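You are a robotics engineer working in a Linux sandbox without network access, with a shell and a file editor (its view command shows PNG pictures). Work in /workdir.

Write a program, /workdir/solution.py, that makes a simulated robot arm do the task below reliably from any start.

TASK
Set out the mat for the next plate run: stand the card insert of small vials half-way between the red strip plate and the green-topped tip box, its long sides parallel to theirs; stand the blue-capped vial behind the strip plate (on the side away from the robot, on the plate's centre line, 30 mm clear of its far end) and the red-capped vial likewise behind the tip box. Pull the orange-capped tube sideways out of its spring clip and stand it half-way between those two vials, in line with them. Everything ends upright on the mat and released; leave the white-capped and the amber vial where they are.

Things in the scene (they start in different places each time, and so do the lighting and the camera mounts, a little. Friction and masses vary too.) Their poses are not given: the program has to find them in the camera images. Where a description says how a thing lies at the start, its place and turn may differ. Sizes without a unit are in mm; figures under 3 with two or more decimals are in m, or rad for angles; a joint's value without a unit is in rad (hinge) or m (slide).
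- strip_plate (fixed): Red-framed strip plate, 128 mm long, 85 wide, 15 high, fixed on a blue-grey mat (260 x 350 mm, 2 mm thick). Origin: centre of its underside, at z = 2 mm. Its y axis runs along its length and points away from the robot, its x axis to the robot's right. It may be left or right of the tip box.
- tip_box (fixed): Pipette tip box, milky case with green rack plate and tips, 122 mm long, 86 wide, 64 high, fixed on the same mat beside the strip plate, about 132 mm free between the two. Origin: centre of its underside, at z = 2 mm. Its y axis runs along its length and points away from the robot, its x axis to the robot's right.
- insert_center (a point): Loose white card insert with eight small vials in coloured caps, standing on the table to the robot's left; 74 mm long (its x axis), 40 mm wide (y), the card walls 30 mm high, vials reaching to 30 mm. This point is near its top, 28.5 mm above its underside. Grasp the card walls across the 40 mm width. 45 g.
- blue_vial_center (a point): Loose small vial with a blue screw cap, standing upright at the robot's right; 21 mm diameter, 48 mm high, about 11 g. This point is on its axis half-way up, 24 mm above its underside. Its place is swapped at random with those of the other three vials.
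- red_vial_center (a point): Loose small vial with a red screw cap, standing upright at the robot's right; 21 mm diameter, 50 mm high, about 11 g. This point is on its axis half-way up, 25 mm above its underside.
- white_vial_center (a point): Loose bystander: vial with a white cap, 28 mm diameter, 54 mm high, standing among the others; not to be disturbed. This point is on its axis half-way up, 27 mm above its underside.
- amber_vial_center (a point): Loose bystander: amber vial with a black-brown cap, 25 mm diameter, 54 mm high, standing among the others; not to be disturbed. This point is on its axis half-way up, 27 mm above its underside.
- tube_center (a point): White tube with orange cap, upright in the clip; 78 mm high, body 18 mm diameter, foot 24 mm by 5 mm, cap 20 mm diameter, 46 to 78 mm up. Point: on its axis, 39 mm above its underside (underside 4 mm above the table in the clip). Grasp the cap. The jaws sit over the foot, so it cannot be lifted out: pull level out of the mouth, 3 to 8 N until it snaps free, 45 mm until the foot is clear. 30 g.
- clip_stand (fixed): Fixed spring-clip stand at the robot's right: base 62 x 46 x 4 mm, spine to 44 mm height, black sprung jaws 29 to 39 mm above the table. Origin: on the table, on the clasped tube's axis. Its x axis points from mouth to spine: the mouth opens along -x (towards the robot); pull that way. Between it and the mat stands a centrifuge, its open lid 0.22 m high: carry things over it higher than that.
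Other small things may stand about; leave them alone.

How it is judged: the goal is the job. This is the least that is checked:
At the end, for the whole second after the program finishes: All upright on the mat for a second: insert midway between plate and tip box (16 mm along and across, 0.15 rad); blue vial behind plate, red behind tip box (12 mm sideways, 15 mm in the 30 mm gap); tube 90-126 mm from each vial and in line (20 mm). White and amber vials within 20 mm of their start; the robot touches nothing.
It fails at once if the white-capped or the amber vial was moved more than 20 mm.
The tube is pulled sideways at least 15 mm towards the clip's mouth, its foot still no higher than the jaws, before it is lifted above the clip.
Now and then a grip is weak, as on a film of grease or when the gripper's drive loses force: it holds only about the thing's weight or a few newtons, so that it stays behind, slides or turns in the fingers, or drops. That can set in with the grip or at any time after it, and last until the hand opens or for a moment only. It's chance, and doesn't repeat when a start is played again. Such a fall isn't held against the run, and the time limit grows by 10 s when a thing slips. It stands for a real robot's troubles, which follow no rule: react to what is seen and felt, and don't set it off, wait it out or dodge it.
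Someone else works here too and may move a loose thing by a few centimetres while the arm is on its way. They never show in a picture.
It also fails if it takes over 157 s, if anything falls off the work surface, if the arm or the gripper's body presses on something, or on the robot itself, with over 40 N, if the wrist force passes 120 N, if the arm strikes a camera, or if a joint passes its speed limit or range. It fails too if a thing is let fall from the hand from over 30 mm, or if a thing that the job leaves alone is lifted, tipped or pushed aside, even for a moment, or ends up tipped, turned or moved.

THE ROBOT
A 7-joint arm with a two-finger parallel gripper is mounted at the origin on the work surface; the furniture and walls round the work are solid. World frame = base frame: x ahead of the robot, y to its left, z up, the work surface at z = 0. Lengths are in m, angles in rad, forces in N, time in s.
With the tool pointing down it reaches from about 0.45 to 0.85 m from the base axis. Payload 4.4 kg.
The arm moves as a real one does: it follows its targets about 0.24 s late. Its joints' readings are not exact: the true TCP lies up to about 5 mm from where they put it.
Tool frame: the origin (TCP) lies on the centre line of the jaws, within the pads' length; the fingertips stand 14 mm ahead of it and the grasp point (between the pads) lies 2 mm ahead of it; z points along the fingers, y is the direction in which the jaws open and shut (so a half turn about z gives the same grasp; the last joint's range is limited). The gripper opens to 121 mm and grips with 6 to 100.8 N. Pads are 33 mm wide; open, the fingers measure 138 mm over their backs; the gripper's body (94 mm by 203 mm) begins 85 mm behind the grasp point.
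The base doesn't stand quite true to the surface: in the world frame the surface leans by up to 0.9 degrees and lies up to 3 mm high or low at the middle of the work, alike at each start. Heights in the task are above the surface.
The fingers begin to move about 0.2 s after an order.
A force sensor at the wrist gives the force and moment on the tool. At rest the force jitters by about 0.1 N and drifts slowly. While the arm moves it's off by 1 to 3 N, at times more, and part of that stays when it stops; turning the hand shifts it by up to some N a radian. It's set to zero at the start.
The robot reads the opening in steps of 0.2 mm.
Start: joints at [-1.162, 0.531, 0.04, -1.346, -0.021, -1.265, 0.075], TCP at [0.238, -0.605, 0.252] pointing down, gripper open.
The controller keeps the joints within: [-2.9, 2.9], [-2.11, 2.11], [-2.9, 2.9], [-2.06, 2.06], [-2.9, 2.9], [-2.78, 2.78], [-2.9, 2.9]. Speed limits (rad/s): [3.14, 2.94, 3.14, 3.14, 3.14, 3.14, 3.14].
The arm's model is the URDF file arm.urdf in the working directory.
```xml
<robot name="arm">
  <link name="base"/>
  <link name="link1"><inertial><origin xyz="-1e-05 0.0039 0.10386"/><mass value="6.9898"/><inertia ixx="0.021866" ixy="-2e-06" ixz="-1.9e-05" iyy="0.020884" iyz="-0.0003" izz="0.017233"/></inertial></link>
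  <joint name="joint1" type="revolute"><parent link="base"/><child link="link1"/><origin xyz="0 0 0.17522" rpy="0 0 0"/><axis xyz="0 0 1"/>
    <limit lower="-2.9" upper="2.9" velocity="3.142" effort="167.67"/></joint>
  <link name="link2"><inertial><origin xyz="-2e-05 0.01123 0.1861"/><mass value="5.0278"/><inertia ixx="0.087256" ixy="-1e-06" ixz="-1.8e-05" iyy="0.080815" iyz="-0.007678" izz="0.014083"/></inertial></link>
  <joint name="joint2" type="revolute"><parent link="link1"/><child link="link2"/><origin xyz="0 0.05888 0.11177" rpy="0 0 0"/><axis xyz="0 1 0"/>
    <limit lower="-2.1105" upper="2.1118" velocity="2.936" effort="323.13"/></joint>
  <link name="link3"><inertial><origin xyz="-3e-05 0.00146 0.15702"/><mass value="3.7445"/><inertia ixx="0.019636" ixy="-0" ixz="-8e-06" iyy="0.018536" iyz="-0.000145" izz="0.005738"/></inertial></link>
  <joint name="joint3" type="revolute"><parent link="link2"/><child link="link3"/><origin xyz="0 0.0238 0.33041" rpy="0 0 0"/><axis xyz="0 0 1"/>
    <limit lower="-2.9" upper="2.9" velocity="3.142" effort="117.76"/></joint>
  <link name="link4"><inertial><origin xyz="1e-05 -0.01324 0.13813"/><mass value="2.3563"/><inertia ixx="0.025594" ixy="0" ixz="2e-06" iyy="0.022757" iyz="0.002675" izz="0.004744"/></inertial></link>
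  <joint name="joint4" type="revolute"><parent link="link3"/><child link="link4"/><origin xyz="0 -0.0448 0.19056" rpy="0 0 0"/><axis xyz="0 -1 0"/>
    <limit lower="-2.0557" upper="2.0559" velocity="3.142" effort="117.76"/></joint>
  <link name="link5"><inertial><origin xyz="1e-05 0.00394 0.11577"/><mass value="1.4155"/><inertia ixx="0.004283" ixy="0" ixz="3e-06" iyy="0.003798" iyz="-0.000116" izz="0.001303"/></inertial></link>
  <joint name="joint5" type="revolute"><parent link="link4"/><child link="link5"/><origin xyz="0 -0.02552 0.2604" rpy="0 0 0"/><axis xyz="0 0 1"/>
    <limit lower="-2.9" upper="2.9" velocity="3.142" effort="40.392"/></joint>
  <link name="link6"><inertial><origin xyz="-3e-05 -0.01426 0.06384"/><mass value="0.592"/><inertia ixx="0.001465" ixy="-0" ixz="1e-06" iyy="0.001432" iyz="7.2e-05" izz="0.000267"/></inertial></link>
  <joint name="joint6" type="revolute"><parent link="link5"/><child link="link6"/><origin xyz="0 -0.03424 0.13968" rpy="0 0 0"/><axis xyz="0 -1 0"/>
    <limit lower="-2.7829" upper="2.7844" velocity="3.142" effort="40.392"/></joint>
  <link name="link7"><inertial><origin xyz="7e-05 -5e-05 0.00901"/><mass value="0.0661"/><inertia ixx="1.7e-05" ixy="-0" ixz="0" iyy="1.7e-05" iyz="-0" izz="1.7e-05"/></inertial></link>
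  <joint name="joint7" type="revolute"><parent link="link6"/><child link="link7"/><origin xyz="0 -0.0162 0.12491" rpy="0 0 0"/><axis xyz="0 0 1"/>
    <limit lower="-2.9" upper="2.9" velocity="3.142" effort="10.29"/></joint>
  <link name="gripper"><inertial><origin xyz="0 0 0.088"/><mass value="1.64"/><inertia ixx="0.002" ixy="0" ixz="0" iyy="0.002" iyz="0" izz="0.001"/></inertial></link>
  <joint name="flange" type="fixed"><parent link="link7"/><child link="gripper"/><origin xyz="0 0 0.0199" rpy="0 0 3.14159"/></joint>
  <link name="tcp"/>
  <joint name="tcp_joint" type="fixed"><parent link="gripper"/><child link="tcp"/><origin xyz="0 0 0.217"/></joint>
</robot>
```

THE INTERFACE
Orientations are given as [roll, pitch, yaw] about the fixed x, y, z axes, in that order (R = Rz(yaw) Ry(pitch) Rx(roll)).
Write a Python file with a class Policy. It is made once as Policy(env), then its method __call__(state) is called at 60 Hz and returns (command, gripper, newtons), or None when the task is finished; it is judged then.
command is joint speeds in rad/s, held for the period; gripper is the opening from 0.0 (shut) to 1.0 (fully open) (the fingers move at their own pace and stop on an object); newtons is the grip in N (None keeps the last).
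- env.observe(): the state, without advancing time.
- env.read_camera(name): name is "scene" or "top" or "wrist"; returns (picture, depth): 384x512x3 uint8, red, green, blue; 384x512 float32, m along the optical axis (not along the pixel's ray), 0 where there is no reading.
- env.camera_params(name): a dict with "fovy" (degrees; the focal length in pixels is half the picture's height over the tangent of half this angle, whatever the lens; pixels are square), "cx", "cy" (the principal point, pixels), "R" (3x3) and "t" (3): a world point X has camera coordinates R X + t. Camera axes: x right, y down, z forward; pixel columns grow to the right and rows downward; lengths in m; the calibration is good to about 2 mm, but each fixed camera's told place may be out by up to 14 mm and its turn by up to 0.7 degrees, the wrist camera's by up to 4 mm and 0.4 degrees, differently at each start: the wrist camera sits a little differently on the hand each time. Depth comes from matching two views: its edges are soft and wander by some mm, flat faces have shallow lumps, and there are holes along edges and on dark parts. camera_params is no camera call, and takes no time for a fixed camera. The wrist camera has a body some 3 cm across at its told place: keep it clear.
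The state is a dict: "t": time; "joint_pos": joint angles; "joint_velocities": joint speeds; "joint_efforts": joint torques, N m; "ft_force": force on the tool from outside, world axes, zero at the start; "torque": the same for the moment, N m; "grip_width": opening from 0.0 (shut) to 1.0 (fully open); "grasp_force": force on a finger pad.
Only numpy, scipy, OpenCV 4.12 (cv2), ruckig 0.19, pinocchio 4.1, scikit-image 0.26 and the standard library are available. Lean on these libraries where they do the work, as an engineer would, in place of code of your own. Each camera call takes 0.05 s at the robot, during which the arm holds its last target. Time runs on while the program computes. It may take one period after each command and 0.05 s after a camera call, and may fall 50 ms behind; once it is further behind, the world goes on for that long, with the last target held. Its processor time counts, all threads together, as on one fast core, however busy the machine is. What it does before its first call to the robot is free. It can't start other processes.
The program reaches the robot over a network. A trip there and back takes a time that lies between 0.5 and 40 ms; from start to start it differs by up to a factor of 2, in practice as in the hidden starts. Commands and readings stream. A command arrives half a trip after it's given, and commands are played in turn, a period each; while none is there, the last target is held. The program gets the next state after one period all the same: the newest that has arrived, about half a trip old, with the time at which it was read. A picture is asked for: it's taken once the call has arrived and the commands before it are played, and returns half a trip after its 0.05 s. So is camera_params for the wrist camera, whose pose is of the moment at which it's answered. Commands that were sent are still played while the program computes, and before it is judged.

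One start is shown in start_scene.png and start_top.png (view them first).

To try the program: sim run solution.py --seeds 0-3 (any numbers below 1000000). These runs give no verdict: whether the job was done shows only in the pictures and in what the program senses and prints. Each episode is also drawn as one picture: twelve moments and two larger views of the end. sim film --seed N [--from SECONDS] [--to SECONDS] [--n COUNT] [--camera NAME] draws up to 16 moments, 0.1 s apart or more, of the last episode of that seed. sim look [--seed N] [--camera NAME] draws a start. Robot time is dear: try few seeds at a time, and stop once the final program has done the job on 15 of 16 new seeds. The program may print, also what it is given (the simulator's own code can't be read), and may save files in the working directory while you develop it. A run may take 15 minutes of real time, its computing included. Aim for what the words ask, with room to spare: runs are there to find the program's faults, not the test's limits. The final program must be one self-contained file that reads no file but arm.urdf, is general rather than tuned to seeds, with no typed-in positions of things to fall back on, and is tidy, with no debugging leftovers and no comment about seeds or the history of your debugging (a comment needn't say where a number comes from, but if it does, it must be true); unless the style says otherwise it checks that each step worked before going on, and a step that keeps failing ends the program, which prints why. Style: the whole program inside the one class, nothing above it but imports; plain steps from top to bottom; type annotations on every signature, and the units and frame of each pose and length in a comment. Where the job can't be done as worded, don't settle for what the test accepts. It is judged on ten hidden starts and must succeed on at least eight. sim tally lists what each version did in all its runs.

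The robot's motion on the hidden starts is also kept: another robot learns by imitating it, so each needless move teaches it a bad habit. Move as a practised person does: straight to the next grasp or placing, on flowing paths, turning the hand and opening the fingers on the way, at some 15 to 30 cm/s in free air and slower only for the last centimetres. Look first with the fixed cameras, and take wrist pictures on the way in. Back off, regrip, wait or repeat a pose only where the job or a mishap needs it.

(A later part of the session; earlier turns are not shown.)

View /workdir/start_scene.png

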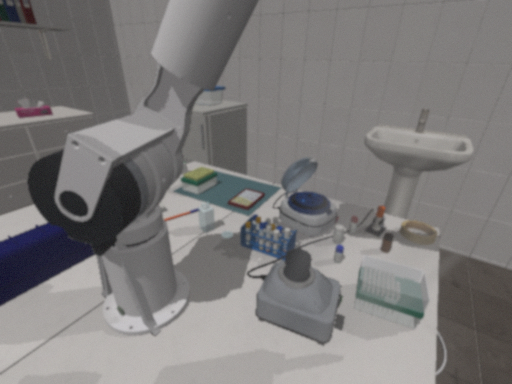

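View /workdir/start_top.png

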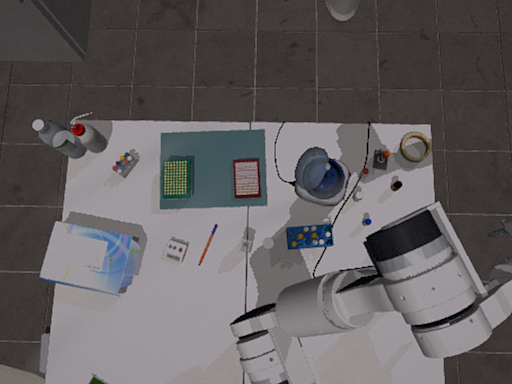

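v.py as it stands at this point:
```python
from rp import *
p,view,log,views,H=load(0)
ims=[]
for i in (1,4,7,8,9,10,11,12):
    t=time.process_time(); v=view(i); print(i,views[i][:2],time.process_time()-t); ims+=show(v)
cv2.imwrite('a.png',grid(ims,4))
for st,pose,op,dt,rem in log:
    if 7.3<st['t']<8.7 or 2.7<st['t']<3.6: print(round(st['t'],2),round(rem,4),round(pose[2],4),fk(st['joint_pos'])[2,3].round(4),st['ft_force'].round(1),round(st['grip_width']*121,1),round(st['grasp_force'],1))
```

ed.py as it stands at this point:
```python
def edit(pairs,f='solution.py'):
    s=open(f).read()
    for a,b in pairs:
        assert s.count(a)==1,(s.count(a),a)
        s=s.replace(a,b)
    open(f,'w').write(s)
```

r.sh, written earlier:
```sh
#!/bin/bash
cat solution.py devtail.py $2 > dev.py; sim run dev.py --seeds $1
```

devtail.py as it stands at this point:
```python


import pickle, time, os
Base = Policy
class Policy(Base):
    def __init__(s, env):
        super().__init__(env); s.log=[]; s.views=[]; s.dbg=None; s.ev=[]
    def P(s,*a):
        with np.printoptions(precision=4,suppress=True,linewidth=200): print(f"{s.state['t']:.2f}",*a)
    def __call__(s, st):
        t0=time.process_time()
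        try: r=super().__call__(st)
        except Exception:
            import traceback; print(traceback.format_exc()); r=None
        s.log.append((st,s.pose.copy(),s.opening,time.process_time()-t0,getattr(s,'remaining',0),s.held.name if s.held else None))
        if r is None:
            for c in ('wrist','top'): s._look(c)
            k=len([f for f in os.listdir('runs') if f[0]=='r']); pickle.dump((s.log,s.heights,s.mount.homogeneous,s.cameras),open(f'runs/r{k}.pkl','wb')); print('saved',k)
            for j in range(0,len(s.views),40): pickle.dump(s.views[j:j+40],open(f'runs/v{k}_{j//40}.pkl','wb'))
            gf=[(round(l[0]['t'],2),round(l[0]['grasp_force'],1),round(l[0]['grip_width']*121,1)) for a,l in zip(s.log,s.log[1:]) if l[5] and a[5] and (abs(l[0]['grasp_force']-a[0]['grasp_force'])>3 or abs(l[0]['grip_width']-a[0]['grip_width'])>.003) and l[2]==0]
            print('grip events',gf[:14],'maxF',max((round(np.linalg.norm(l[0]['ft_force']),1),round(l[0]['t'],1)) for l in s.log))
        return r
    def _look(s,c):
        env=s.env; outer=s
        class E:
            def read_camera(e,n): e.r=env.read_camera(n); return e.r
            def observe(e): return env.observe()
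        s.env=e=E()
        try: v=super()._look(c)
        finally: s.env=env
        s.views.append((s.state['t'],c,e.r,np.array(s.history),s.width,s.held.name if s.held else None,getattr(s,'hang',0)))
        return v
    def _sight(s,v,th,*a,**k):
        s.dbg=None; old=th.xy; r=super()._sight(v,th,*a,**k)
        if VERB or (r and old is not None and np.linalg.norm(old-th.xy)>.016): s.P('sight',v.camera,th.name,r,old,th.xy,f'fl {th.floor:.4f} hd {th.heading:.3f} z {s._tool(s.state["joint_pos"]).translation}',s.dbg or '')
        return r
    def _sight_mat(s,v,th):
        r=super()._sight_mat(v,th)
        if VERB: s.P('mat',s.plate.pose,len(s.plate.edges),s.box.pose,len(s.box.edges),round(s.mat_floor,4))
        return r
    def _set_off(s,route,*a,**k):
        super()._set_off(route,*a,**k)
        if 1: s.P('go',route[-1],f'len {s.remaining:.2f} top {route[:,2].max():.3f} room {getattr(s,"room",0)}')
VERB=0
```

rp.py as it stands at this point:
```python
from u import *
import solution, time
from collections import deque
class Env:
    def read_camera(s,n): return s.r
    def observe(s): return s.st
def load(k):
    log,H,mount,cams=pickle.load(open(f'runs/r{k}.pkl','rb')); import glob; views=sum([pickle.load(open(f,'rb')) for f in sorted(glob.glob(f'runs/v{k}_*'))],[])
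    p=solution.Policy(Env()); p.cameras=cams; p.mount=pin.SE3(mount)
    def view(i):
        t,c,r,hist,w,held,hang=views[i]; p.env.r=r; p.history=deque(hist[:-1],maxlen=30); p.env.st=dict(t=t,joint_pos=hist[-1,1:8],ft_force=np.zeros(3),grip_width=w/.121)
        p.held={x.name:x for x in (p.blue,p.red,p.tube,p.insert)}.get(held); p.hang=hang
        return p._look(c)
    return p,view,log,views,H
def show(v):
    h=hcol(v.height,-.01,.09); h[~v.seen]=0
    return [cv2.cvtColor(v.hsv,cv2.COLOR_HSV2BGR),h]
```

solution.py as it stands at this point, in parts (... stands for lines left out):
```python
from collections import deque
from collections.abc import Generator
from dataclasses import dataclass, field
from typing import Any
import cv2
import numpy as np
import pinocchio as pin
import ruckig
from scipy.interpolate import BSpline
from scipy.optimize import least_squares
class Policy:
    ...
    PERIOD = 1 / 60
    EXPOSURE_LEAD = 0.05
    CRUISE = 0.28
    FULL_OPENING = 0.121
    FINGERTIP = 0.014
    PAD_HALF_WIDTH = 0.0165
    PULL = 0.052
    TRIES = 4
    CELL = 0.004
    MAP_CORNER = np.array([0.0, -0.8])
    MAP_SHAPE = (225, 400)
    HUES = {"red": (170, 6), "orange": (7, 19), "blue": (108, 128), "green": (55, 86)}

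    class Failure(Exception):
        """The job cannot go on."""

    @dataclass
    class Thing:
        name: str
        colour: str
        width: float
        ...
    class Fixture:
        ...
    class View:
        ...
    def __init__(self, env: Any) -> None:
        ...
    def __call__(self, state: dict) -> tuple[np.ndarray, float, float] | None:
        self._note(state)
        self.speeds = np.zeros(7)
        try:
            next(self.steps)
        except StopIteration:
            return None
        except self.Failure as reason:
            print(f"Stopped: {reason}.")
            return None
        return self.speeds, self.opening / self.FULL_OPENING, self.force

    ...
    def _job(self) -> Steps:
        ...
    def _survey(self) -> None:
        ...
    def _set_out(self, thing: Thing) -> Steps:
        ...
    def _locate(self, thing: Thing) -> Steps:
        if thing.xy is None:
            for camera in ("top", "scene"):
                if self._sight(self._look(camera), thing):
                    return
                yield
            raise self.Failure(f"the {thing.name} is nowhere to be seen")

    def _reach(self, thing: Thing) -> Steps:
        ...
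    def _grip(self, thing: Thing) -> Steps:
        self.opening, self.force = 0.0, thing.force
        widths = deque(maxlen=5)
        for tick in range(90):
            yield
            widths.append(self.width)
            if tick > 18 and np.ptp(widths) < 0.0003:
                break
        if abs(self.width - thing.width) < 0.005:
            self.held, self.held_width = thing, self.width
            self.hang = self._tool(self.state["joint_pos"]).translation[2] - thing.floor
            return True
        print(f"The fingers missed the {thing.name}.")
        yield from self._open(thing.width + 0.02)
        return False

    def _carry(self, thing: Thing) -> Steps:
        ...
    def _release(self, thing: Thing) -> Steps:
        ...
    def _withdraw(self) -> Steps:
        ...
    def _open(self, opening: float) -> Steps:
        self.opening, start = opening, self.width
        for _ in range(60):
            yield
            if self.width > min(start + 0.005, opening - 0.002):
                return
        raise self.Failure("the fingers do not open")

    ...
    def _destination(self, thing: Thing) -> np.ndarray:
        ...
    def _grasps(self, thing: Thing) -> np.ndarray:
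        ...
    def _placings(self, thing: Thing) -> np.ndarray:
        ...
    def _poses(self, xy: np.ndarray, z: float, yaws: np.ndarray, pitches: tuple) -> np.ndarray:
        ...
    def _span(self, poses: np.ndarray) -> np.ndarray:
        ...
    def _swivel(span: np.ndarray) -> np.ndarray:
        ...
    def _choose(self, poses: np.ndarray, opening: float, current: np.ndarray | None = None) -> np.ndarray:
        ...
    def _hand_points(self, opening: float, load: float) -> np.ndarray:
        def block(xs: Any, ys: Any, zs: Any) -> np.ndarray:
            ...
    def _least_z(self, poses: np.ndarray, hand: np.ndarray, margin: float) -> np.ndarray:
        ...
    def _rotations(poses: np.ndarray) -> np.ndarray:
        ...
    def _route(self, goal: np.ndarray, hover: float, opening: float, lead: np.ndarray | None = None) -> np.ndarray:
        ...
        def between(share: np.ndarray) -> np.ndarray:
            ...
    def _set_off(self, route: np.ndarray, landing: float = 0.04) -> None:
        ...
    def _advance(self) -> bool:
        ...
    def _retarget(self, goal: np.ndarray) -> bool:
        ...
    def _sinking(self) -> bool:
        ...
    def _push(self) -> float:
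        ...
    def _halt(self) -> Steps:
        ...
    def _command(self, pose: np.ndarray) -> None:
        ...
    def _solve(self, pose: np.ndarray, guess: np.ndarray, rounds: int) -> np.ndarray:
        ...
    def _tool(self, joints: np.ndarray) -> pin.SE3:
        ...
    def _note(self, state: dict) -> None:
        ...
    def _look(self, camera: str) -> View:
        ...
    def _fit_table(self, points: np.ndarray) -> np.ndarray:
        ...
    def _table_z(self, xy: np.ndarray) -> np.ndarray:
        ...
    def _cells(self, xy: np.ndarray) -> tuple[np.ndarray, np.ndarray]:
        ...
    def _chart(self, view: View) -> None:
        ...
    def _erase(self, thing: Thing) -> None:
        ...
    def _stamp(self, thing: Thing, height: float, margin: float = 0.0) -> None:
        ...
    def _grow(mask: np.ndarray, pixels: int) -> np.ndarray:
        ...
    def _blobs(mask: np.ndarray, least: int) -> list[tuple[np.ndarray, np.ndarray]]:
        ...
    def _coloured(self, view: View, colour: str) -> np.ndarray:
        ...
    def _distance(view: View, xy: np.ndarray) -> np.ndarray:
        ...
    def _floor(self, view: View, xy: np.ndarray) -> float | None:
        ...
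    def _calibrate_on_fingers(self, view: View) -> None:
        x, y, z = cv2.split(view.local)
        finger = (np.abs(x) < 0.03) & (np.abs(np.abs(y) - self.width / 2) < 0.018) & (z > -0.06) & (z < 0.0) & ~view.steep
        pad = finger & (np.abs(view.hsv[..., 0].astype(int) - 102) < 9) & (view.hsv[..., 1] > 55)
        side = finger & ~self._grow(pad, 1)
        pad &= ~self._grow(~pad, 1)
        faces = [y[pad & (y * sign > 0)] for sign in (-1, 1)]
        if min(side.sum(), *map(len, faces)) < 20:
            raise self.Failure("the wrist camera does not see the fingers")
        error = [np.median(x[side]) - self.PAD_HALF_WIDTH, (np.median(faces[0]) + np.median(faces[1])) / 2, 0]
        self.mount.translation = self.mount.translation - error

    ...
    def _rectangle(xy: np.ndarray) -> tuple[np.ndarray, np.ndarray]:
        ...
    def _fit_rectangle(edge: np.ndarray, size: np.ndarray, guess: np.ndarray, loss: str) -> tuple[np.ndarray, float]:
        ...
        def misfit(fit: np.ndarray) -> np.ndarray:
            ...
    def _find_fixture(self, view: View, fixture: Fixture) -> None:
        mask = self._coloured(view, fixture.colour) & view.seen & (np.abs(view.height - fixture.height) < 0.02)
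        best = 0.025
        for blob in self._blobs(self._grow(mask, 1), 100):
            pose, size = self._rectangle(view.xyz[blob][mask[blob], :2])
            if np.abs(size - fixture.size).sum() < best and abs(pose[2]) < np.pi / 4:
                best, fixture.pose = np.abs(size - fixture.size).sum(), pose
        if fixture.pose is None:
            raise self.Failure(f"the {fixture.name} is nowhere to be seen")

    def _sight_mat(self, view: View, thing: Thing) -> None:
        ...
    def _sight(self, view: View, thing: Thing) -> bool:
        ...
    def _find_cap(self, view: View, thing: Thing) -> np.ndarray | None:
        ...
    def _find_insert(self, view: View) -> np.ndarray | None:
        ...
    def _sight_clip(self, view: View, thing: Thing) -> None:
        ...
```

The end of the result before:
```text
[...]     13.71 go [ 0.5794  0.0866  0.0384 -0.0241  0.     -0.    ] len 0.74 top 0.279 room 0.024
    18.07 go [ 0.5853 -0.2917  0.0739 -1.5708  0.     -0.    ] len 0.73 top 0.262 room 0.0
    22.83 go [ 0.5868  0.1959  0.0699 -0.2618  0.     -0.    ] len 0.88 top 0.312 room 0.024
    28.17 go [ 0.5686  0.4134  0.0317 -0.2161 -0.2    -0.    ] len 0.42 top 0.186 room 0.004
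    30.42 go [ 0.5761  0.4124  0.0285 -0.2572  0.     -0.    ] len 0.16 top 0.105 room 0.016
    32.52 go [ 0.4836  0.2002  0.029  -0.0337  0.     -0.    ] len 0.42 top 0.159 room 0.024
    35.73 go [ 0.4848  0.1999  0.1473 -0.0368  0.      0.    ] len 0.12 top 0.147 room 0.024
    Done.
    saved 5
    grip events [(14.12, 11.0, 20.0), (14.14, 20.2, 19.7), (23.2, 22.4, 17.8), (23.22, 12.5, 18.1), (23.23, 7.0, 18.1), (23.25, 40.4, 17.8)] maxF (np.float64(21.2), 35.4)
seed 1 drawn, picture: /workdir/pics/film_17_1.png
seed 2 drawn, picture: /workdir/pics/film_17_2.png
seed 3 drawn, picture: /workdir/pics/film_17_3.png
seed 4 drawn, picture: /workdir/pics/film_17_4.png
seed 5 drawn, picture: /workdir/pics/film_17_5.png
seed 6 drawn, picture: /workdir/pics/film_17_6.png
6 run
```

```bash
cd /workdir; cat > v.py <<'E'
from rp import *
ims=[]
for k,t0,t1 in ((4,28,33),(0,30,31.3),(0,35,39)):
    p,view,log,views,H=load(k)
    for i in range(len(views)):
        if t0<views[i][0]<t1 and (views[i][1]=='wrist'):
            v=view(i); p.dbg=None; print(k,i,views[i][:2],p._find_insert(v),p.dbg); ims+=show(v)
cv2.imwrite('a.png',grid(ims[:24],4))
ims=[]
for k in (4,0,5):
    H=load(k)[4]; ims.append(cv2.resize(hcol(H,0,.22)[::-1,::-1][30:190,30:350],None,fx=4,fy=4,interpolation=0))
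cv2.imwrite('b.png',grid(ims,1))
E
python3 v.py
```

View /workdir/a.png

View /workdir/b.png

```text
4 33 (28.1583, 'wrist') None None
4 35 (29.3667, 'wrist') None (array([0.0185, 0.014 ]), np.float32(0.05008199))
4 36 (29.7167, 'wrist') None (array([0.0188, 0.0181]), np.float32(0.049954582))
4 37 (29.975, 'wrist') None (array([0.0508, 0.0255]), np.float32(0.05298063))
4 38 (30.2417, 'wrist') None (array([0.0536, 0.0318]), np.float32(0.0559892))
4 39 (30.7, 'wrist') None (array([0.0475, 0.0335]), np.float32(0.055779435))
4 42 (31.0917, 'wrist') None (array([0.0449, 0.0335]), np.float32(0.05615589))
0 36 (30.05, 'wrist') [0.4862 0.4074 0.0606] (array([0.073 , 0.0355]), np.float32(0.054664657))
0 37 (30.3083, 'wrist') [0.4849 0.4073 0.0207] (array([0.0756, 0.0331]), np.float32(0.055122357))
0 38 (30.575, 'wrist') [0.4863 0.4055 0.0043] (array([0.0759, 0.0334]), np.float32(0.05512941))
0 39 (31.025, 'wrist') None (array([0.0615, 0.0346]), np.float32(0.055197183))
0 46 (36.3833, 'wrist') [ 0.4364  0.1619 -0.0532] (array([0.0728, 0.0332]), np.float32(0.056581665))
```

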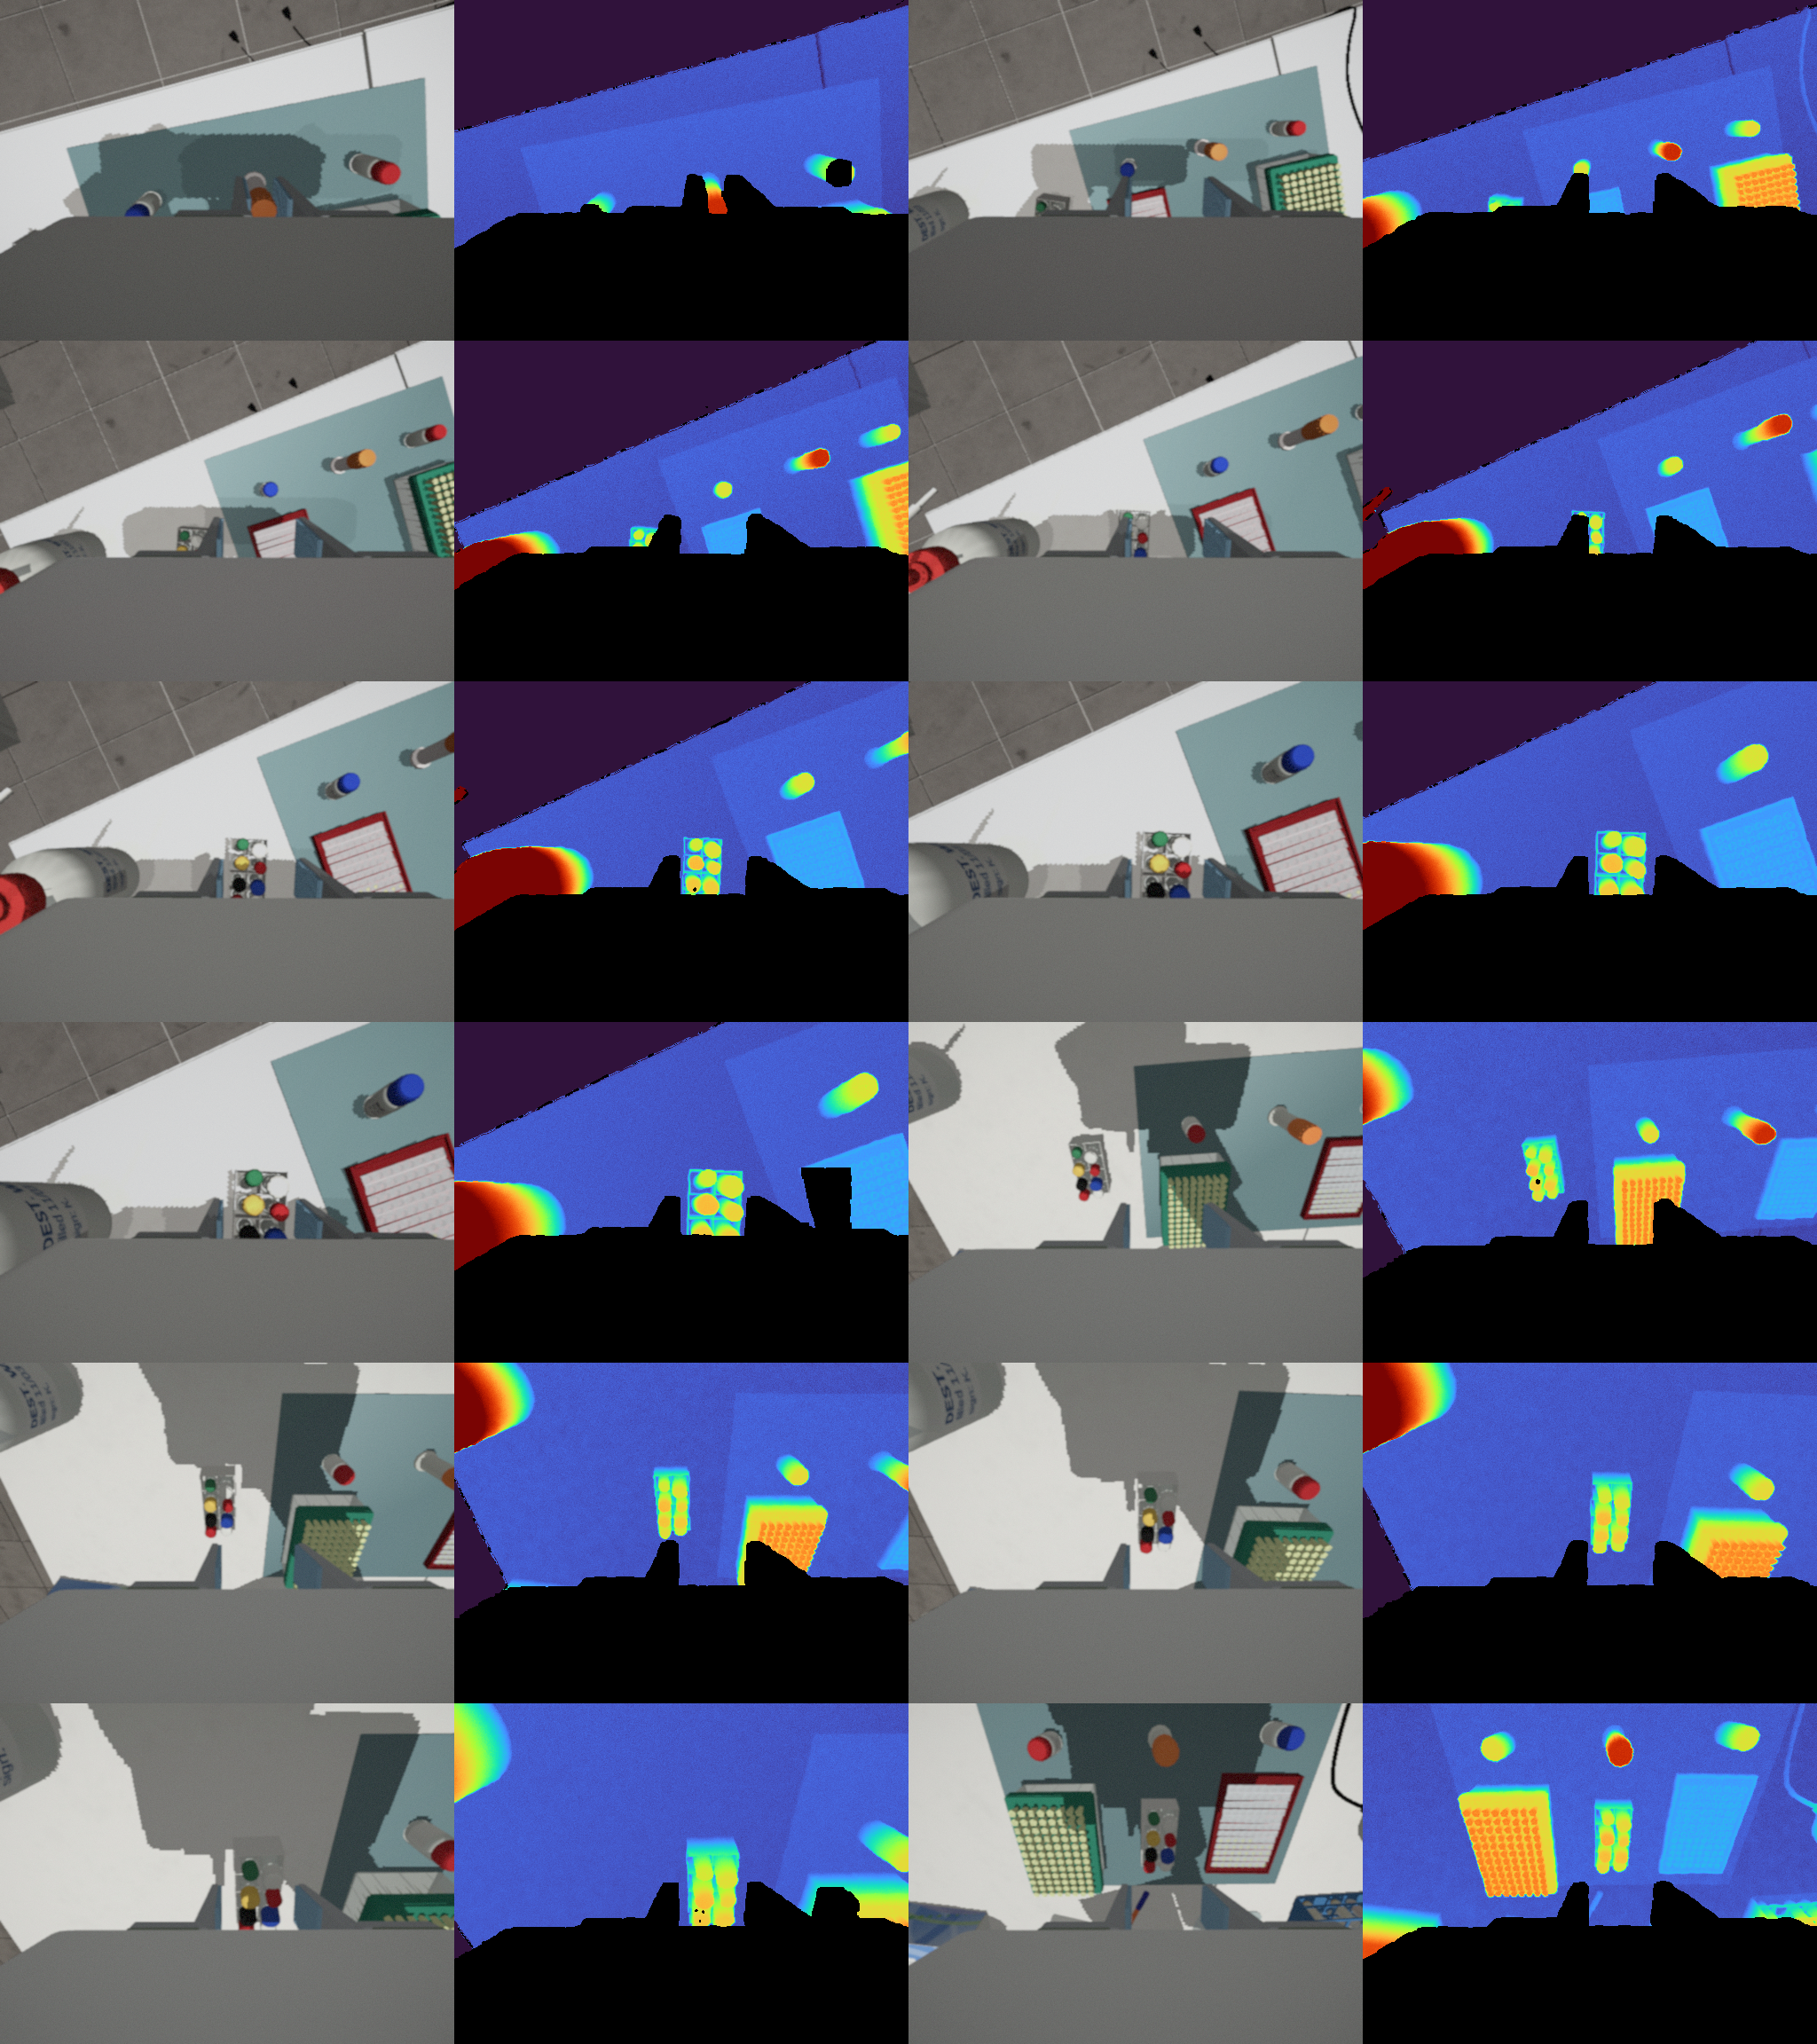

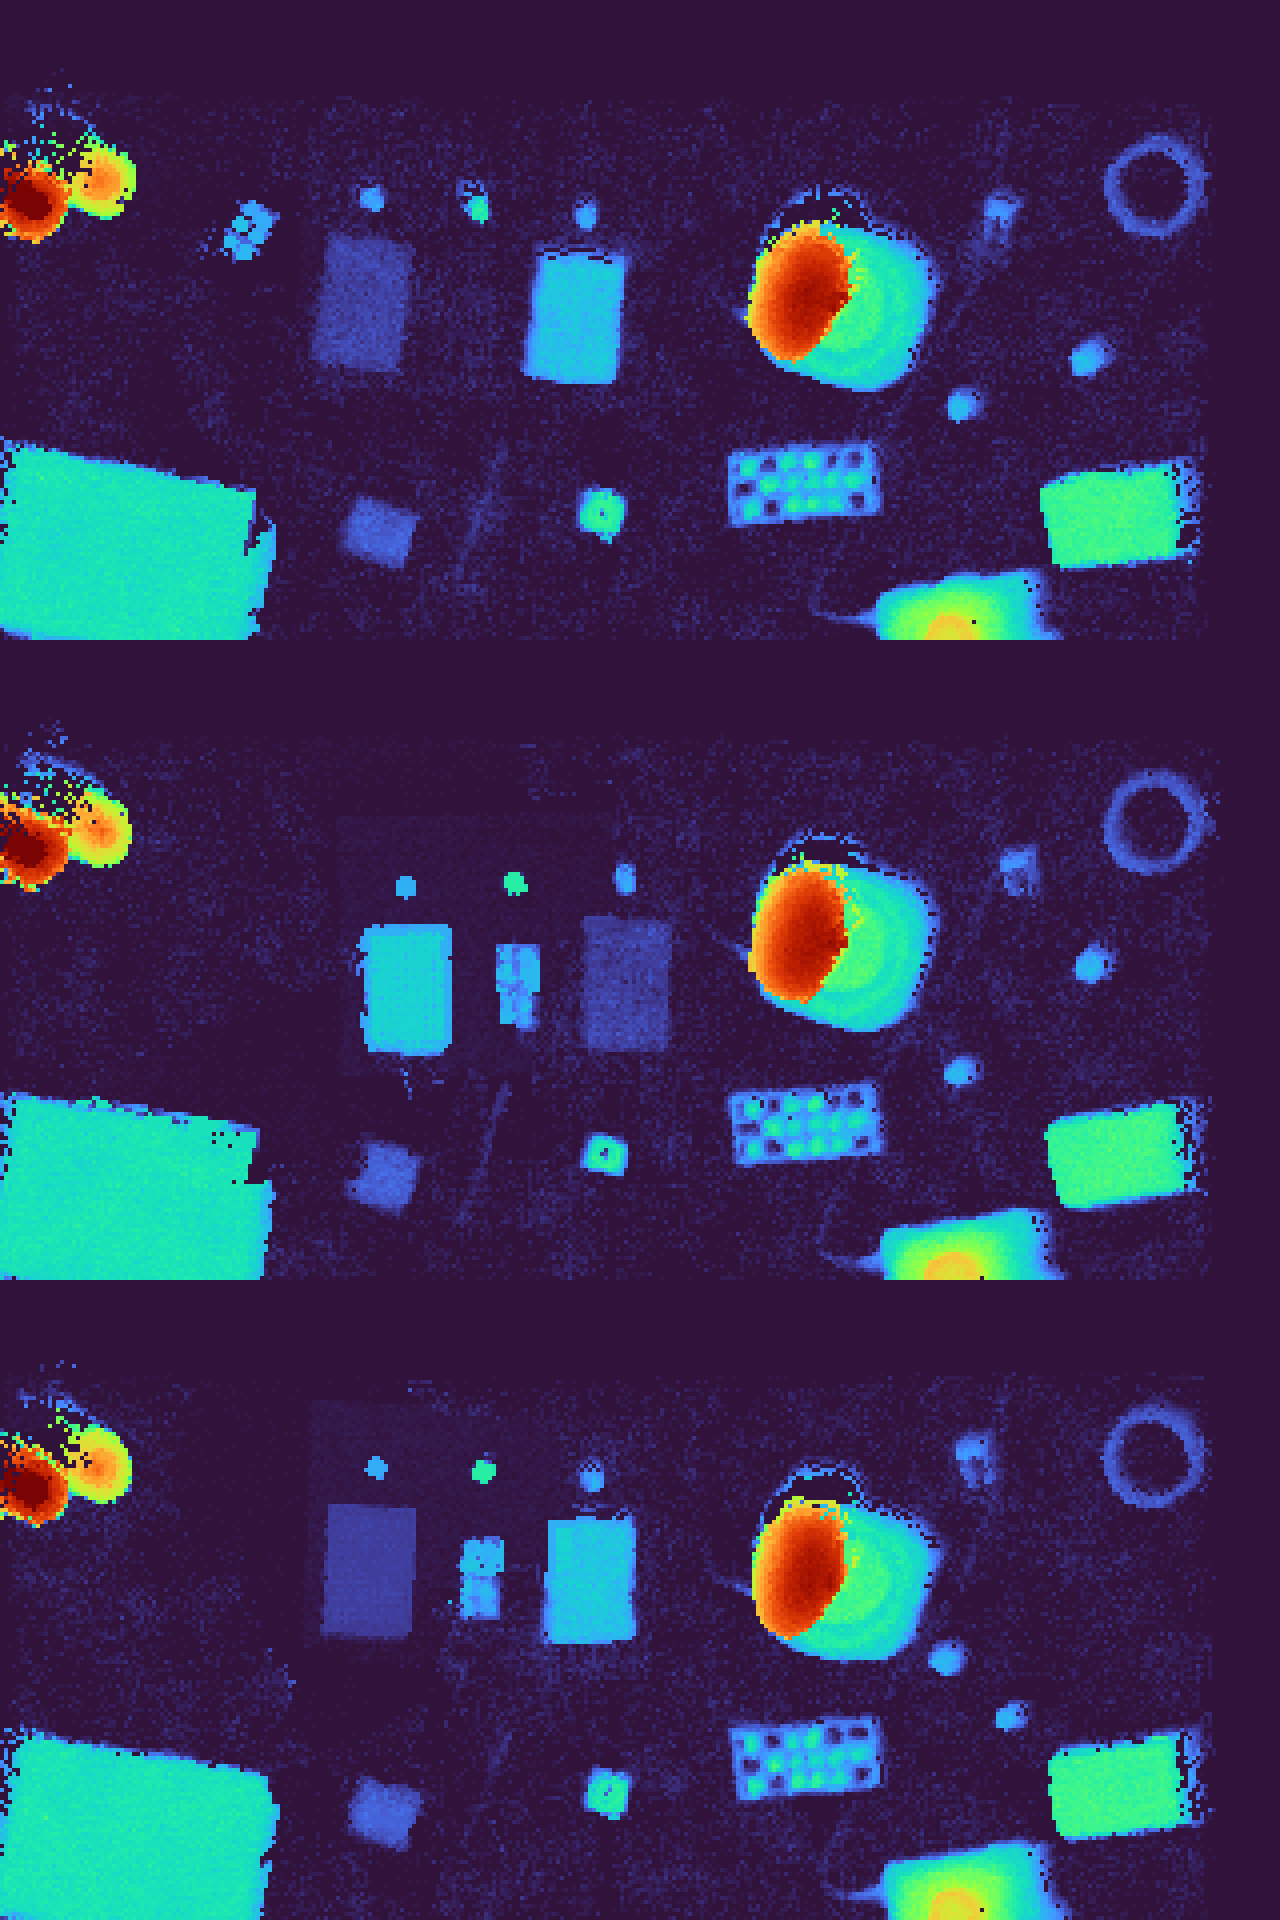

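```bash
cd /workdir; cat > v.py <<'E'
from rp import *
for k in range(6):
    p,view,log,views,H=load(k)
    v=view(0); x,y,z=cv2.split(v.local)
    pad=(abs(x)<.03)&(abs(y-.0605)<.004)&(z>-.07)&(z<.02)&(abs(v.hsv[...,0].astype(int)-102)<9)&(v.hsv[...,1]>50)
    pad=cv2.morphologyEx(pad.astype(np.uint8),cv2.MORPH_OPEN,np.ones((3,3)))>0
    print(k,'padroot',np.percentile(z[pad],[1,3,50])*1000,pad.sum(), 'cam',p.mount.translation)
    for i in range(len(views)):
        if views[i][1]!='wrist' or views[i][5]: continue
        v=view(i); out=[]
        for th in (p.blue,p.red,p.tube):
            c=p._find_cap(v,th)
            if c is not None and views[i][0]<23 and np.linalg.norm(fk(views[i][3][-1,1:8])[:2,3]-c)<.03:
                m=p._coloured(v,th.colour)&(p._distance(v,c)<.006)&v.seen
                out.append((th.name,round((np.median(v.xyz[m][:,2])-p._floor(v,c))*1000,1)))
        if out: print('  ',out,end='')
        if views[i][0]>27.5:
            mask=v.seen&(v.height>.02); caps=p._coloured(v,'red')|p._coloured(v,'blue')
            for b in p._blobs(p._grow(mask,1),600):
                h=v.height[b][mask[b]]; top=np.percentile(h,95)
                if abs(top-.055)>.008 or caps[b].mean()<.04: continue
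                xy=v.xyz[b][mask[b]][:,:2]; st=v.steep[b][mask[b]]
                a=p._rectangle(xy[h>top-.012]); c=p._rectangle(xy[~st]); 
                if a[1][1]>.025: print('\n    ',i,round(top,4),*a,'|',*c,p._grow(~v.seen,1)[b].mean().round(2),end='')
    print()
E
python3 v.py
```

```text
0 padroot [-45.6588 -45.0749 -21.2517] 1648 cam [ 0.0703 -0.0237 -0.1974]
   [('red vial', np.float32(50.2))]   [('blue vial', np.float32(48.3))]   [('blue vial', np.float32(48.3))]   [('blue vial', np.float32(48.2))]   [('red vial', np.float32(49.9))]   [('red vial', np.float32(50.1))]   [('red vial', np.float32(50.0))]   [('tube', np.float32(81.8))]   [('tube', np.float32(82.1))]   [('tube', np.float32(82.0))]
     35 0.0541 [0.4874 0.4106 0.0565] [0.0663 0.0385] | [0.4852 0.407  0.1084] [0.0748 0.04  ] 0.05
     36 0.0547 [0.4862 0.4074 0.0606] [0.073  0.0355] | [0.487  0.4062 0.0496] [0.0747 0.0401] 0.02
     37 0.0551 [0.4849 0.4073 0.0207] [0.0756 0.0331] | [0.4866 0.4079 0.0446] [0.0753 0.0391] 0.0
     38 0.0551 [0.4863 0.4055 0.0043] [0.0759 0.0334] | [0.4878 0.407  0.0304] [0.0743 0.0389] 0.0
     39 0.0552 [0.4936 0.4055 0.0412] [0.0615 0.0346] | [0.4883 0.4059 0.0529] [0.0744 0.0396] 0.03
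     44 0.0564 [ 0.454   0.163  -0.0068] [0.0409 0.0292] | [0.4408 0.1629 0.0015] [0.0688 0.0387] 0.09
     46 0.0566 [ 0.4364  0.1619 -0.0532] [0.0728 0.0332] | [ 0.4374  0.1634 -0.0058] [0.0752 0.0392] 0.0
1 padroot [-45.3962 -44.7725 -21.2741] 1570 cam [ 0.0719 -0.0208 -0.1974]
   [('red vial', np.float32(49.8))]   [('red vial', np.float32(49.8))]   [('blue vial', np.float32(48.2))]   [('blue vial', np.float32(48.3))]   [('tube', np.float32(81.7))]   [('tube', np.float32(81.8))]   [('tube', np.float32(81.7))]
     35 0.0552 [ 0.5297  0.3958 -0.1684] [0.0402 0.0362] | [0.527  0.3947 0.0885] [0.0523 0.0398] 0.06
     36 0.0544 [ 0.5154  0.3961 -0.0113] [0.072  0.0356] | [0.5168 0.3952 0.0484] [0.0725 0.0398] 0.03
     37 0.0557 [0.5181 0.3947 0.0674] [0.0689 0.0314] | [0.5164 0.3956 0.1117] [0.0749 0.0387] 0.06
     38 0.055 [0.5172 0.394  0.0037] [0.069  0.0333] | [0.5169 0.3949 0.0513] [0.0735 0.0383] 0.03
     39 0.0556 [0.5282 0.3946 0.0196] [0.048  0.0329] | [0.5229 0.3959 0.0564] [0.0613 0.0389] 0.03
     44 0.0572 [0.4657 0.1683 0.1257] [0.0408 0.0295] | [0.4615 0.1676 0.1574] [0.0522 0.0379] 0.09
     46 0.0566 [0.4503 0.1649 0.1362] [0.0704 0.033 ] | [0.4509 0.1654 0.1729] [0.0727 0.0399] 0.0
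2 padroot [-42.1149 -41.42   -16.3285] 1434 cam [ 0.0693 -0.0235 -0.1974]
   [('blue vial', np.float32(48.1))]   [('blue vial', np.float32(48.1))]   [('red vial', np.float32(49.8))]   [('red vial', np.float32(49.7))]   [('red vial', np.float32(49.8))]   [('tube', np.float32(81.7))]   [('tube', np.float32(81.4))]   [('tube', np.float32(81.7))]
     35 0.0542 [0.5344 0.444  0.4368] [0.07   0.0382] | [0.5358 0.4417 0.4479] [0.073 0.041] 0.0
     36 0.055 [0.5352 0.4431 0.4553] [0.0711 0.0352] | [0.5347 0.4422 0.4781] [0.0723 0.0407] 0.0
     37 0.0557 [0.5367 0.4428 0.4139] [0.0675 0.0329] | [0.5356 0.4431 0.4467] [0.0734 0.04  ] 0.03
     38 0.0553 [0.537  0.4427 0.4058] [0.0681 0.0336] | [0.5361 0.442  0.4852] [0.0739 0.0386] 0.02
     39 0.056 [0.5494 0.4483 0.4284] [0.043  0.0329] | [0.5456 0.4477 0.4481] [0.0531 0.0393] 0.03
     44 0.0572 [ 0.4598  0.228  -0.1434] [0.0354 0.0293] | [ 0.4563  0.2284 -0.0984] [0.0455 0.0382] 0.08
     46 0.057 [ 0.4416  0.2299 -0.0812] [0.0722 0.0338] | [ 0.4421  0.2295 -0.1126] [0.074  0.0396] 0.0
3 padroot [-44.8094 -44.1287 -20.4207] 1690 cam [ 0.0734 -0.0242 -0.1974]
   [('blue vial', np.float32(48.2))]   [('blue vial', np.float32(47.9))]   [('blue vial', np.float32(48.0))]   [('blue vial', np.float32(48.0))]   [('blue vial', np.float32(48.1))]   [('red vial', np.float32(50.0))]   [('red vial', np.float32(49.8))]   [('red vial', np.float32(49.8))]   [('tube', np.float32(81.7))]
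     38 0.0549 [0.5713 0.404  0.3451] [0.069  0.0367] | [0.5716 0.4022 0.3983] [0.0725 0.0404] 0.0
     39 0.0555 [0.5707 0.4049 0.3508] [0.0705 0.034 ] | [0.5715 0.4048 0.3951] [0.0728 0.0403] 0.0
     40 0.0558 [0.5728 0.4028 0.3447] [0.0666 0.0326] | [0.5714 0.4034 0.3818] [0.0722 0.0397] 0.03
     41 0.0554 [0.5709 0.4026 0.2923] [0.0724 0.0335] | [0.5718 0.404  0.39  ] [0.0734 0.0393] 0.0
     42 0.056 [0.5819 0.4063 0.3283] [0.0501 0.0329] | [0.5768 0.4057 0.4003] [0.063  0.0392] 0.03
     47 0.0569 [ 0.4597  0.1544 -0.0962] [0.0418 0.0294] | [ 0.4562  0.1547 -0.0742] [0.0523 0.0382] 0.06
     49 0.0567 [ 0.4448  0.1542 -0.0824] [0.0717 0.0325] | [ 0.4453  0.1547 -0.0517] [0.073  0.0392] 0.0
4 padroot [-43.0088 -42.2586 -17.556 ] 1433 cam [ 0.0677 -0.0246 -0.1974]
   [('red vial', np.float32(50.0))]   [('red vial', np.float32(50.1))]   [('blue vial', np.float32(48.2))]   [('blue vial', np.float32(48.3))]   [('blue vial', np.float32(48.3))]   [('tube', np.float32(82.1))]   [('tube', np.float32(82.1))]   [('tube', np.float32(82.1))]
     37 0.053 [ 0.5499  0.4219 -0.1598] [0.0508 0.0255] | [ 0.5502  0.4266 -0.4844] [0.0472 0.0288] 0.14
     38 0.056 [ 0.5475  0.4322 -0.5069] [0.0536 0.0318] | [ 0.5469  0.4329 -0.4957] [0.0607 0.0377] 0.05
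     39 0.0558 [ 0.55    0.4303 -0.5352] [0.0475 0.0335] | [ 0.5495  0.4319 -0.4659] [0.0535 0.0402] 0.03
     42 0.0562 [ 0.5508  0.4296 -0.5522] [0.0449 0.0335] | [ 0.5519  0.4307 -0.4819] [0.0476 0.0396] 0.03
5 padroot [-47.4479 -46.9271 -23.1989] 1809 cam [ 0.0707 -0.0248 -0.1974]
   [('blue vial', np.float32(48.2))]   [('blue vial', np.float32(48.2))]   [('red vial', np.float32(49.9))]   [('red vial', np.float32(50.0))]   [('red vial', np.float32(50.0))]   [('tube', np.float32(81.7))]   [('tube', np.float32(81.9))]   [('tube', np.float32(81.9))]
     35 0.055 [ 0.5855  0.413  -0.2297] [0.0505 0.0358] | [ 0.5876  0.4114 -0.1938] [0.0493 0.0406] 0.06
     36 0.0552 [ 0.5845  0.4119 -0.2252] [0.0501 0.0334] | [ 0.5827  0.4125 -0.1931] [0.0573 0.0397] 0.07
     37 0.0533 [0.577  0.4047 0.081 ] [0.0709 0.0265] | [ 0.5735  0.4108 -0.2018] [0.0707 0.031 ] 0.11
     38 0.0555 [ 0.5761  0.4124 -0.2572] [0.0664 0.0337] | [ 0.5754  0.4131 -0.1893] [0.0737 0.039 ] 0.04
     39 0.0556 [ 0.5803  0.4119 -0.2285] [0.0593 0.0335] | [ 0.5787  0.413  -0.2102] [0.0662 0.039 ] 0.03
     40 0.0557 [ 0.5813  0.4116 -0.2178] [0.0582 0.0335] | [ 0.5795  0.4131 -0.2004] [0.0657 0.0396] 0.03
     41 0.0552 [ 0.5776  0.4127 -0.2464] [0.0649 0.0337] | [ 0.5751  0.414  -0.1801] [0.0713 0.0393] 0.03
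     42 0.0552 [ 0.5764  0.4125 -0.246 ] [0.0679 0.0334] | [ 0.5756  0.4135 -0.1773] [0.0746 0.0391] 0.02
     43 0.0555 [ 0.586   0.4103 -0.2696] [0.0497 0.0333] | [ 0.5821  0.413  -0.1941] [0.0622 0.0392] 0.05
     48 0.0573 [ 0.4989  0.2008 -0.0356] [0.0416 0.0294] | [ 0.4953  0.2008 -0.0113] [0.0522 0.0389] 0.09
     50 0.0571 [ 0.4838  0.2    -0.034 ] [0.0705 0.0337] | [0.4837 0.2007 0.012 ] [0.0735 0.0395] 0.0
```

```bash
cd /workdir; cat > solution.py <<'E'
from collections import deque
from collections.abc import Generator, Sequence
from dataclasses import dataclass, field
from typing import Any

import cv2
import numpy as np
import pinocchio as pin
import ruckig
from scipy.interpolate import BSpline
from scipy.optimize import least_squares


class Policy:
    """Sets out the mat: the two vials, the tube from its clip, then the card insert.

    Lengths are in m, angles in rad, forces in N, times in s. Places are in the base frame unless a comment says
    "tool frame". A "height" is measured up from the table, a "z" from the base. A "heading" is an angle about the
    base's z axis. A hand "pose" is [x, y, z, yaw, pitch, swivel]: the TCP, turned by roll = pi, pitch and yaw, with
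    joint 3 at swivel. Pitch leans the hand about the jaws' axis; at 0 it points straight down.
    """

    Steps = Generator[None, None, Any]  # yields once in each control period
    Pixels = tuple[np.ndarray, np.ndarray]  # rows, columns

    PERIOD = 1 / 60  # s
    EXPOSURE_LEAD = 0.05  # s from a picture to the state that comes back with it
    CRUISE = 0.28  # m/s
    FULL_OPENING = 0.121  # m
    FINGERTIP = 0.014  # m, tool frame z
    PAD_ROOT = -0.044  # m, tool frame z at which the blue pads begin
    PAD_HALF_WIDTH = 0.0165  # m, tool frame x
    MAT = 0.002  # m thick
    GAP = 0.030  # m between a vial and the far end of its fixture
    INSERT_SIZE = np.array([0.074, 0.040])  # m, length and width
    CLIP_SIZE = np.array([0.062, 0.046])  # m, length and width of the stand's base
    PULL = 0.052  # m out of the clip's mouth
    TRIES = 5  # for each thing
    CELL = 0.004  # m, side of a cell of the height map
    MAP_CORNER = np.array([0.0, -0.8])  # m, least x and y of the height map
    MAP_SHAPE = (225, 400)  # cells along x and y
    HUES = {"red": (170, 6), "orange": (7, 19), "blue": (108, 128), "green": (55, 86)}  # OpenCV's 0..179

    class Failure(Exception):
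        """The job cannot go on."""

    @dataclass
    class Thing:
        """A loose thing and what is known of it."""
        name: str
        colour: str
        width: float  # m between the jaws
        height: float  # m
        grip_height: float  # m from its underside to the TCP
        force: float  # N of grip
        foot: np.ndarray | None = None  # m, [x, y, z] of the centre of its underside; None while it is lost
        heading: float = 0.0  # rad: the insert's long axis, or the way in which a fallen thing's cap points
        lean: float = 0.0  # rad from upright
        backdrop: np.ndarray | None = None  # m, the height map without it, kept from its first grasp
        placed: bool = False
        tries: int = 0

    @dataclass
    class Fixture:
        """The strip plate or the tip box."""
        name: str
        colour: str
        size: np.ndarray  # m, length and width
        height: float  # m
        level: float  # m, height at which its outline is taken
        pose: np.ndarray | None = None  # [x, y, heading] of its centre and length, in m and rad
        edges: list[np.ndarray] = field(default_factory=list)  # m, [x, y] outline points of each wrist picture

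    @dataclass
    class View:
        """One picture, pixel by pixel."""
        close: bool  # taken by the wrist camera
        hsv: np.ndarray
        xyz: np.ndarray  # m, base frame
        local: np.ndarray  # m, tool frame
        height: np.ndarray  # m above the table
        seen: np.ndarray  # has depth and does not show the robot
        steep: np.ndarray  # on a depth edge, where the points are not to be trusted
        table: np.ndarray  # the table is z = table . [x, y, 1]
        tool: pin.SE3  # the TCP at that moment

    @dataclass
    class Hold:
        """How a thing sits in the hand."""
        thing: "Policy.Thing"
        width: float  # m between the jaws
        foot: np.ndarray  # m, tool frame, centre of its underside
        up: np.ndarray  # unit vector, tool frame, its own axis
        standing: bool  # False: it is only carried, lying, to a place where it can be stood up

    def __init__(self, env: Any) -> None:
        self.env = env
        self.model = pin.buildModelFromUrdf("arm.urdf")
        self.data = self.model.createData()
        self.tcp = self.model.getFrameId("tcp")
        self.planner = ruckig.Ruckig(7, self.PERIOD)  # progress along a route, and six corrections to its end
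        self.blue = self.Thing("blue vial", "blue", 0.021, 0.048, 0.028, 20.0)
        self.red = self.Thing("red vial", "red", 0.021, 0.050, 0.030, 20.0)
        self.tube = self.Thing("tube", "orange", 0.020, 0.078, 0.062, 40.0)
        self.insert = self.Thing("insert", "red", 0.040, 0.055, 0.022, 30.0)  # its caps stand above the card walls
        self.things = [self.insert, self.blue, self.red, self.tube]
        self.plate = self.Fixture("strip plate", "red", np.array([0.128, 0.085]), 0.015, 0.008)
        self.box = self.Fixture("tip box", "green", np.array([0.122, 0.086]), 0.064, 0.046)
        self.clip: np.ndarray | None = None  # [x, y, heading] of the clip stand, in m and rad
        self.heights = np.zeros(self.MAP_SHAPE, np.float32)  # m, map of what stands on the table
        self.table_z = 0.0  # m, where the wrist camera last looked
        self.mat_z: list[float] = []  # m, measurements at the place the hand is heading for
        self.top_shift = np.zeros(2)  # m, [x, y] correction to the top camera's told place
        self.rays: dict[str, np.ndarray] = {}  # camera frame, each pixel's ray at a depth of 1
        self.history: deque[np.ndarray] = deque(maxlen=30)  # [time, joints, opening]
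        self.pushes: deque[float] = deque(maxlen=30)  # N, upward force on the tool
        self.hold: Policy.Hold | None = None
        self.unchecked: Policy.Thing | None = None  # let go of, but not yet looked at
        self.opening = self.FULL_OPENING  # m, ordered
        self.force = 20.0  # N, ordered
        self.steps = self._job()

    def __call__(self, state: dict[str, Any]) -> tuple[np.ndarray, float, float] | None:
        self._note(state)
        self.speeds = np.zeros(7)
        try:
            next(self.steps)
        except StopIteration:
            return None
        except self.Failure as reason:
            print(f"Stopped: {reason}.")
            return None
        return self.speeds, self.opening / self.FULL_OPENING, self.force

    # ------------------------------------------------------------------ The job

    def _job(self) -> Steps:
        """The hand starts by the vials and the tube goes between them, so the insert comes last."""
        self._survey()
        vials = sorted((self.blue, self.red),
                       key=lambda vial: np.inf if vial.foot is None else np.linalg.norm(vial.foot - self.pose[:3]))
        order = [*vials, self.tube, self.insert]
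        while True:
            waiting = [thing for thing in order if not thing.placed]
            if waiting:
                yield from self._set_out(waiting[0])
            elif (yield from self._inspect()):
                print("The mat is set out.")
                return

    def _survey(self) -> None:
        """Finds everything from the start pose."""
        self.joints = np.array(self.state["joint_pos"])  # rad, ordered
        tool = self._tool(self.joints)
        self.pose = np.r_[tool.translation, pin.rpy.matrixToRpy(tool.rotation)[2], 0.0, self.joints[2]]  # ordered
        self.cameras = {name: self.env.camera_params(name) for name in ("top", "scene", "wrist")}
        self.mount = tool.inverse() * self._told_place("wrist")  # the wrist camera, tool frame
        self._calibrate_on_fingers(self._look("wrist"))
        top = self._look("top")
        for fixture in (self.plate, self.box):
            self._find_fixture(top, fixture)
        for thing in self.things:
            self._sight(top, thing)

    def _set_out(self, thing: Thing) -> Steps:
        """One try at one thing. A step that fails ends the try."""
        thing.tries += 1
        if thing.tries > self.TRIES:
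            raise self.Failure(f"the {thing.name} is not in place after {self.TRIES} tries")
        if thing.foot is None or thing.lean:
            yield from self._search(thing)
        if not (yield from self._reach(thing)):
            return
        if not (yield from self._grip(thing)):
            return
        if not (yield from self._carry(thing)):
            return
        yield from self._release(thing)

    def _reach(self, thing: Thing) -> Steps:
        """Brings the open fingers round the thing, steering by wrist pictures on the way in."""
        self._stamp(self.heights, thing, 0.0, 0.008)
        grasps, opening = self._plan_grasp(thing)
        goal = self._choose(grasps(), opening)
        top = thing.width if thing.lean else thing.height
        self._set_off(goal, opening, hover=thing.foot[2] + top + 0.04)
        marks = [0.21, 0.145, 0.095, 0.04, 0.004]  # m still to go at which a picture is taken
        sighted, glances = bool(thing.lean), 0
        while self._advance(cleared=sighted):
            yield
            if self.travelled > self.lift_off:
                self.opening = opening
            if self._push() > 10.0:
                return (yield from self._give_up(f"The hand met something on its way to the {thing.name}."))
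            if self.unchecked and self.travelled > 0.1 and not self._check(self._look("wrist"), self.unchecked):
                return (yield from self._give_up("Going back for it."))
            hovering = not sighted and not self.speeds.any() and self.travelled > 0
            if not (self._passed(marks) or hovering) or thing.lean:
                continue
            if not self._sight(self._look("wrist"), thing):
                glances += hovering
                if glances < 3:
                    continue
                thing.foot = None
                return (yield from self._give_up(f"The {thing.name} is not where it was."))
            sighted = True
            self._stamp(self.heights, thing, 0.0, 0.008)
            if thing.lean or not self._retarget(self._choose(grasps(), opening, self.goal)):
                return (yield from self._give_up(f"The {thing.name} has moved."))
            if 0.03 < self.remaining < 0.1 and not self._room(self.goal[None], opening)[0]:
                return (yield from self._give_up(f"There is no room for the hand at the {thing.name}."))
        return True

    def _grip(self, thing: Thing) -> Steps:
        """Shuts the fingers and checks that they hold the thing firmly."""
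        if thing.backdrop is None:
            thing.backdrop = self.heights.copy()
            self._stamp(thing.backdrop, thing, 0.0, 0.02)
        endways = bool(thing.lean) and abs(np.sin(self.pose[3] - thing.heading)) > 0.7
        opening, self.opening, self.force = self.opening, 0.0, thing.force
        widths: deque[float] = deque(maxlen=5)
        for tick in range(90):
            yield
            widths.append(self.width)
            if tick > 20 and np.ptp(widths) < 0.0003 and self.width < opening - 0.003:
                break
        caught = abs(self.width - (thing.height if endways else thing.width)) < 0.005
        if not caught or self.state["grasp_force"] < 0.25 * thing.force:
            print(f"The grip on the {thing.name} is weak." if caught else f"The fingers missed the {thing.name}.")
            yield from self._open(opening)
            if caught:
                self.opening = 0.0
                thing.tries += 1
                return thing.tries <= self.TRIES and (yield from self._regrip(thing, opening))
            thing.foot = None
            return False
        tool = self._tool(self.state["joint_pos"])
        foot = tool.actInv(thing.foot) * [1, endways, 1]
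        standing = not thing.lean or self.pose[4] != 0
        self.hold = self.Hold(thing, self.width, foot, tool.rotation.T @ self._axis(thing), standing)
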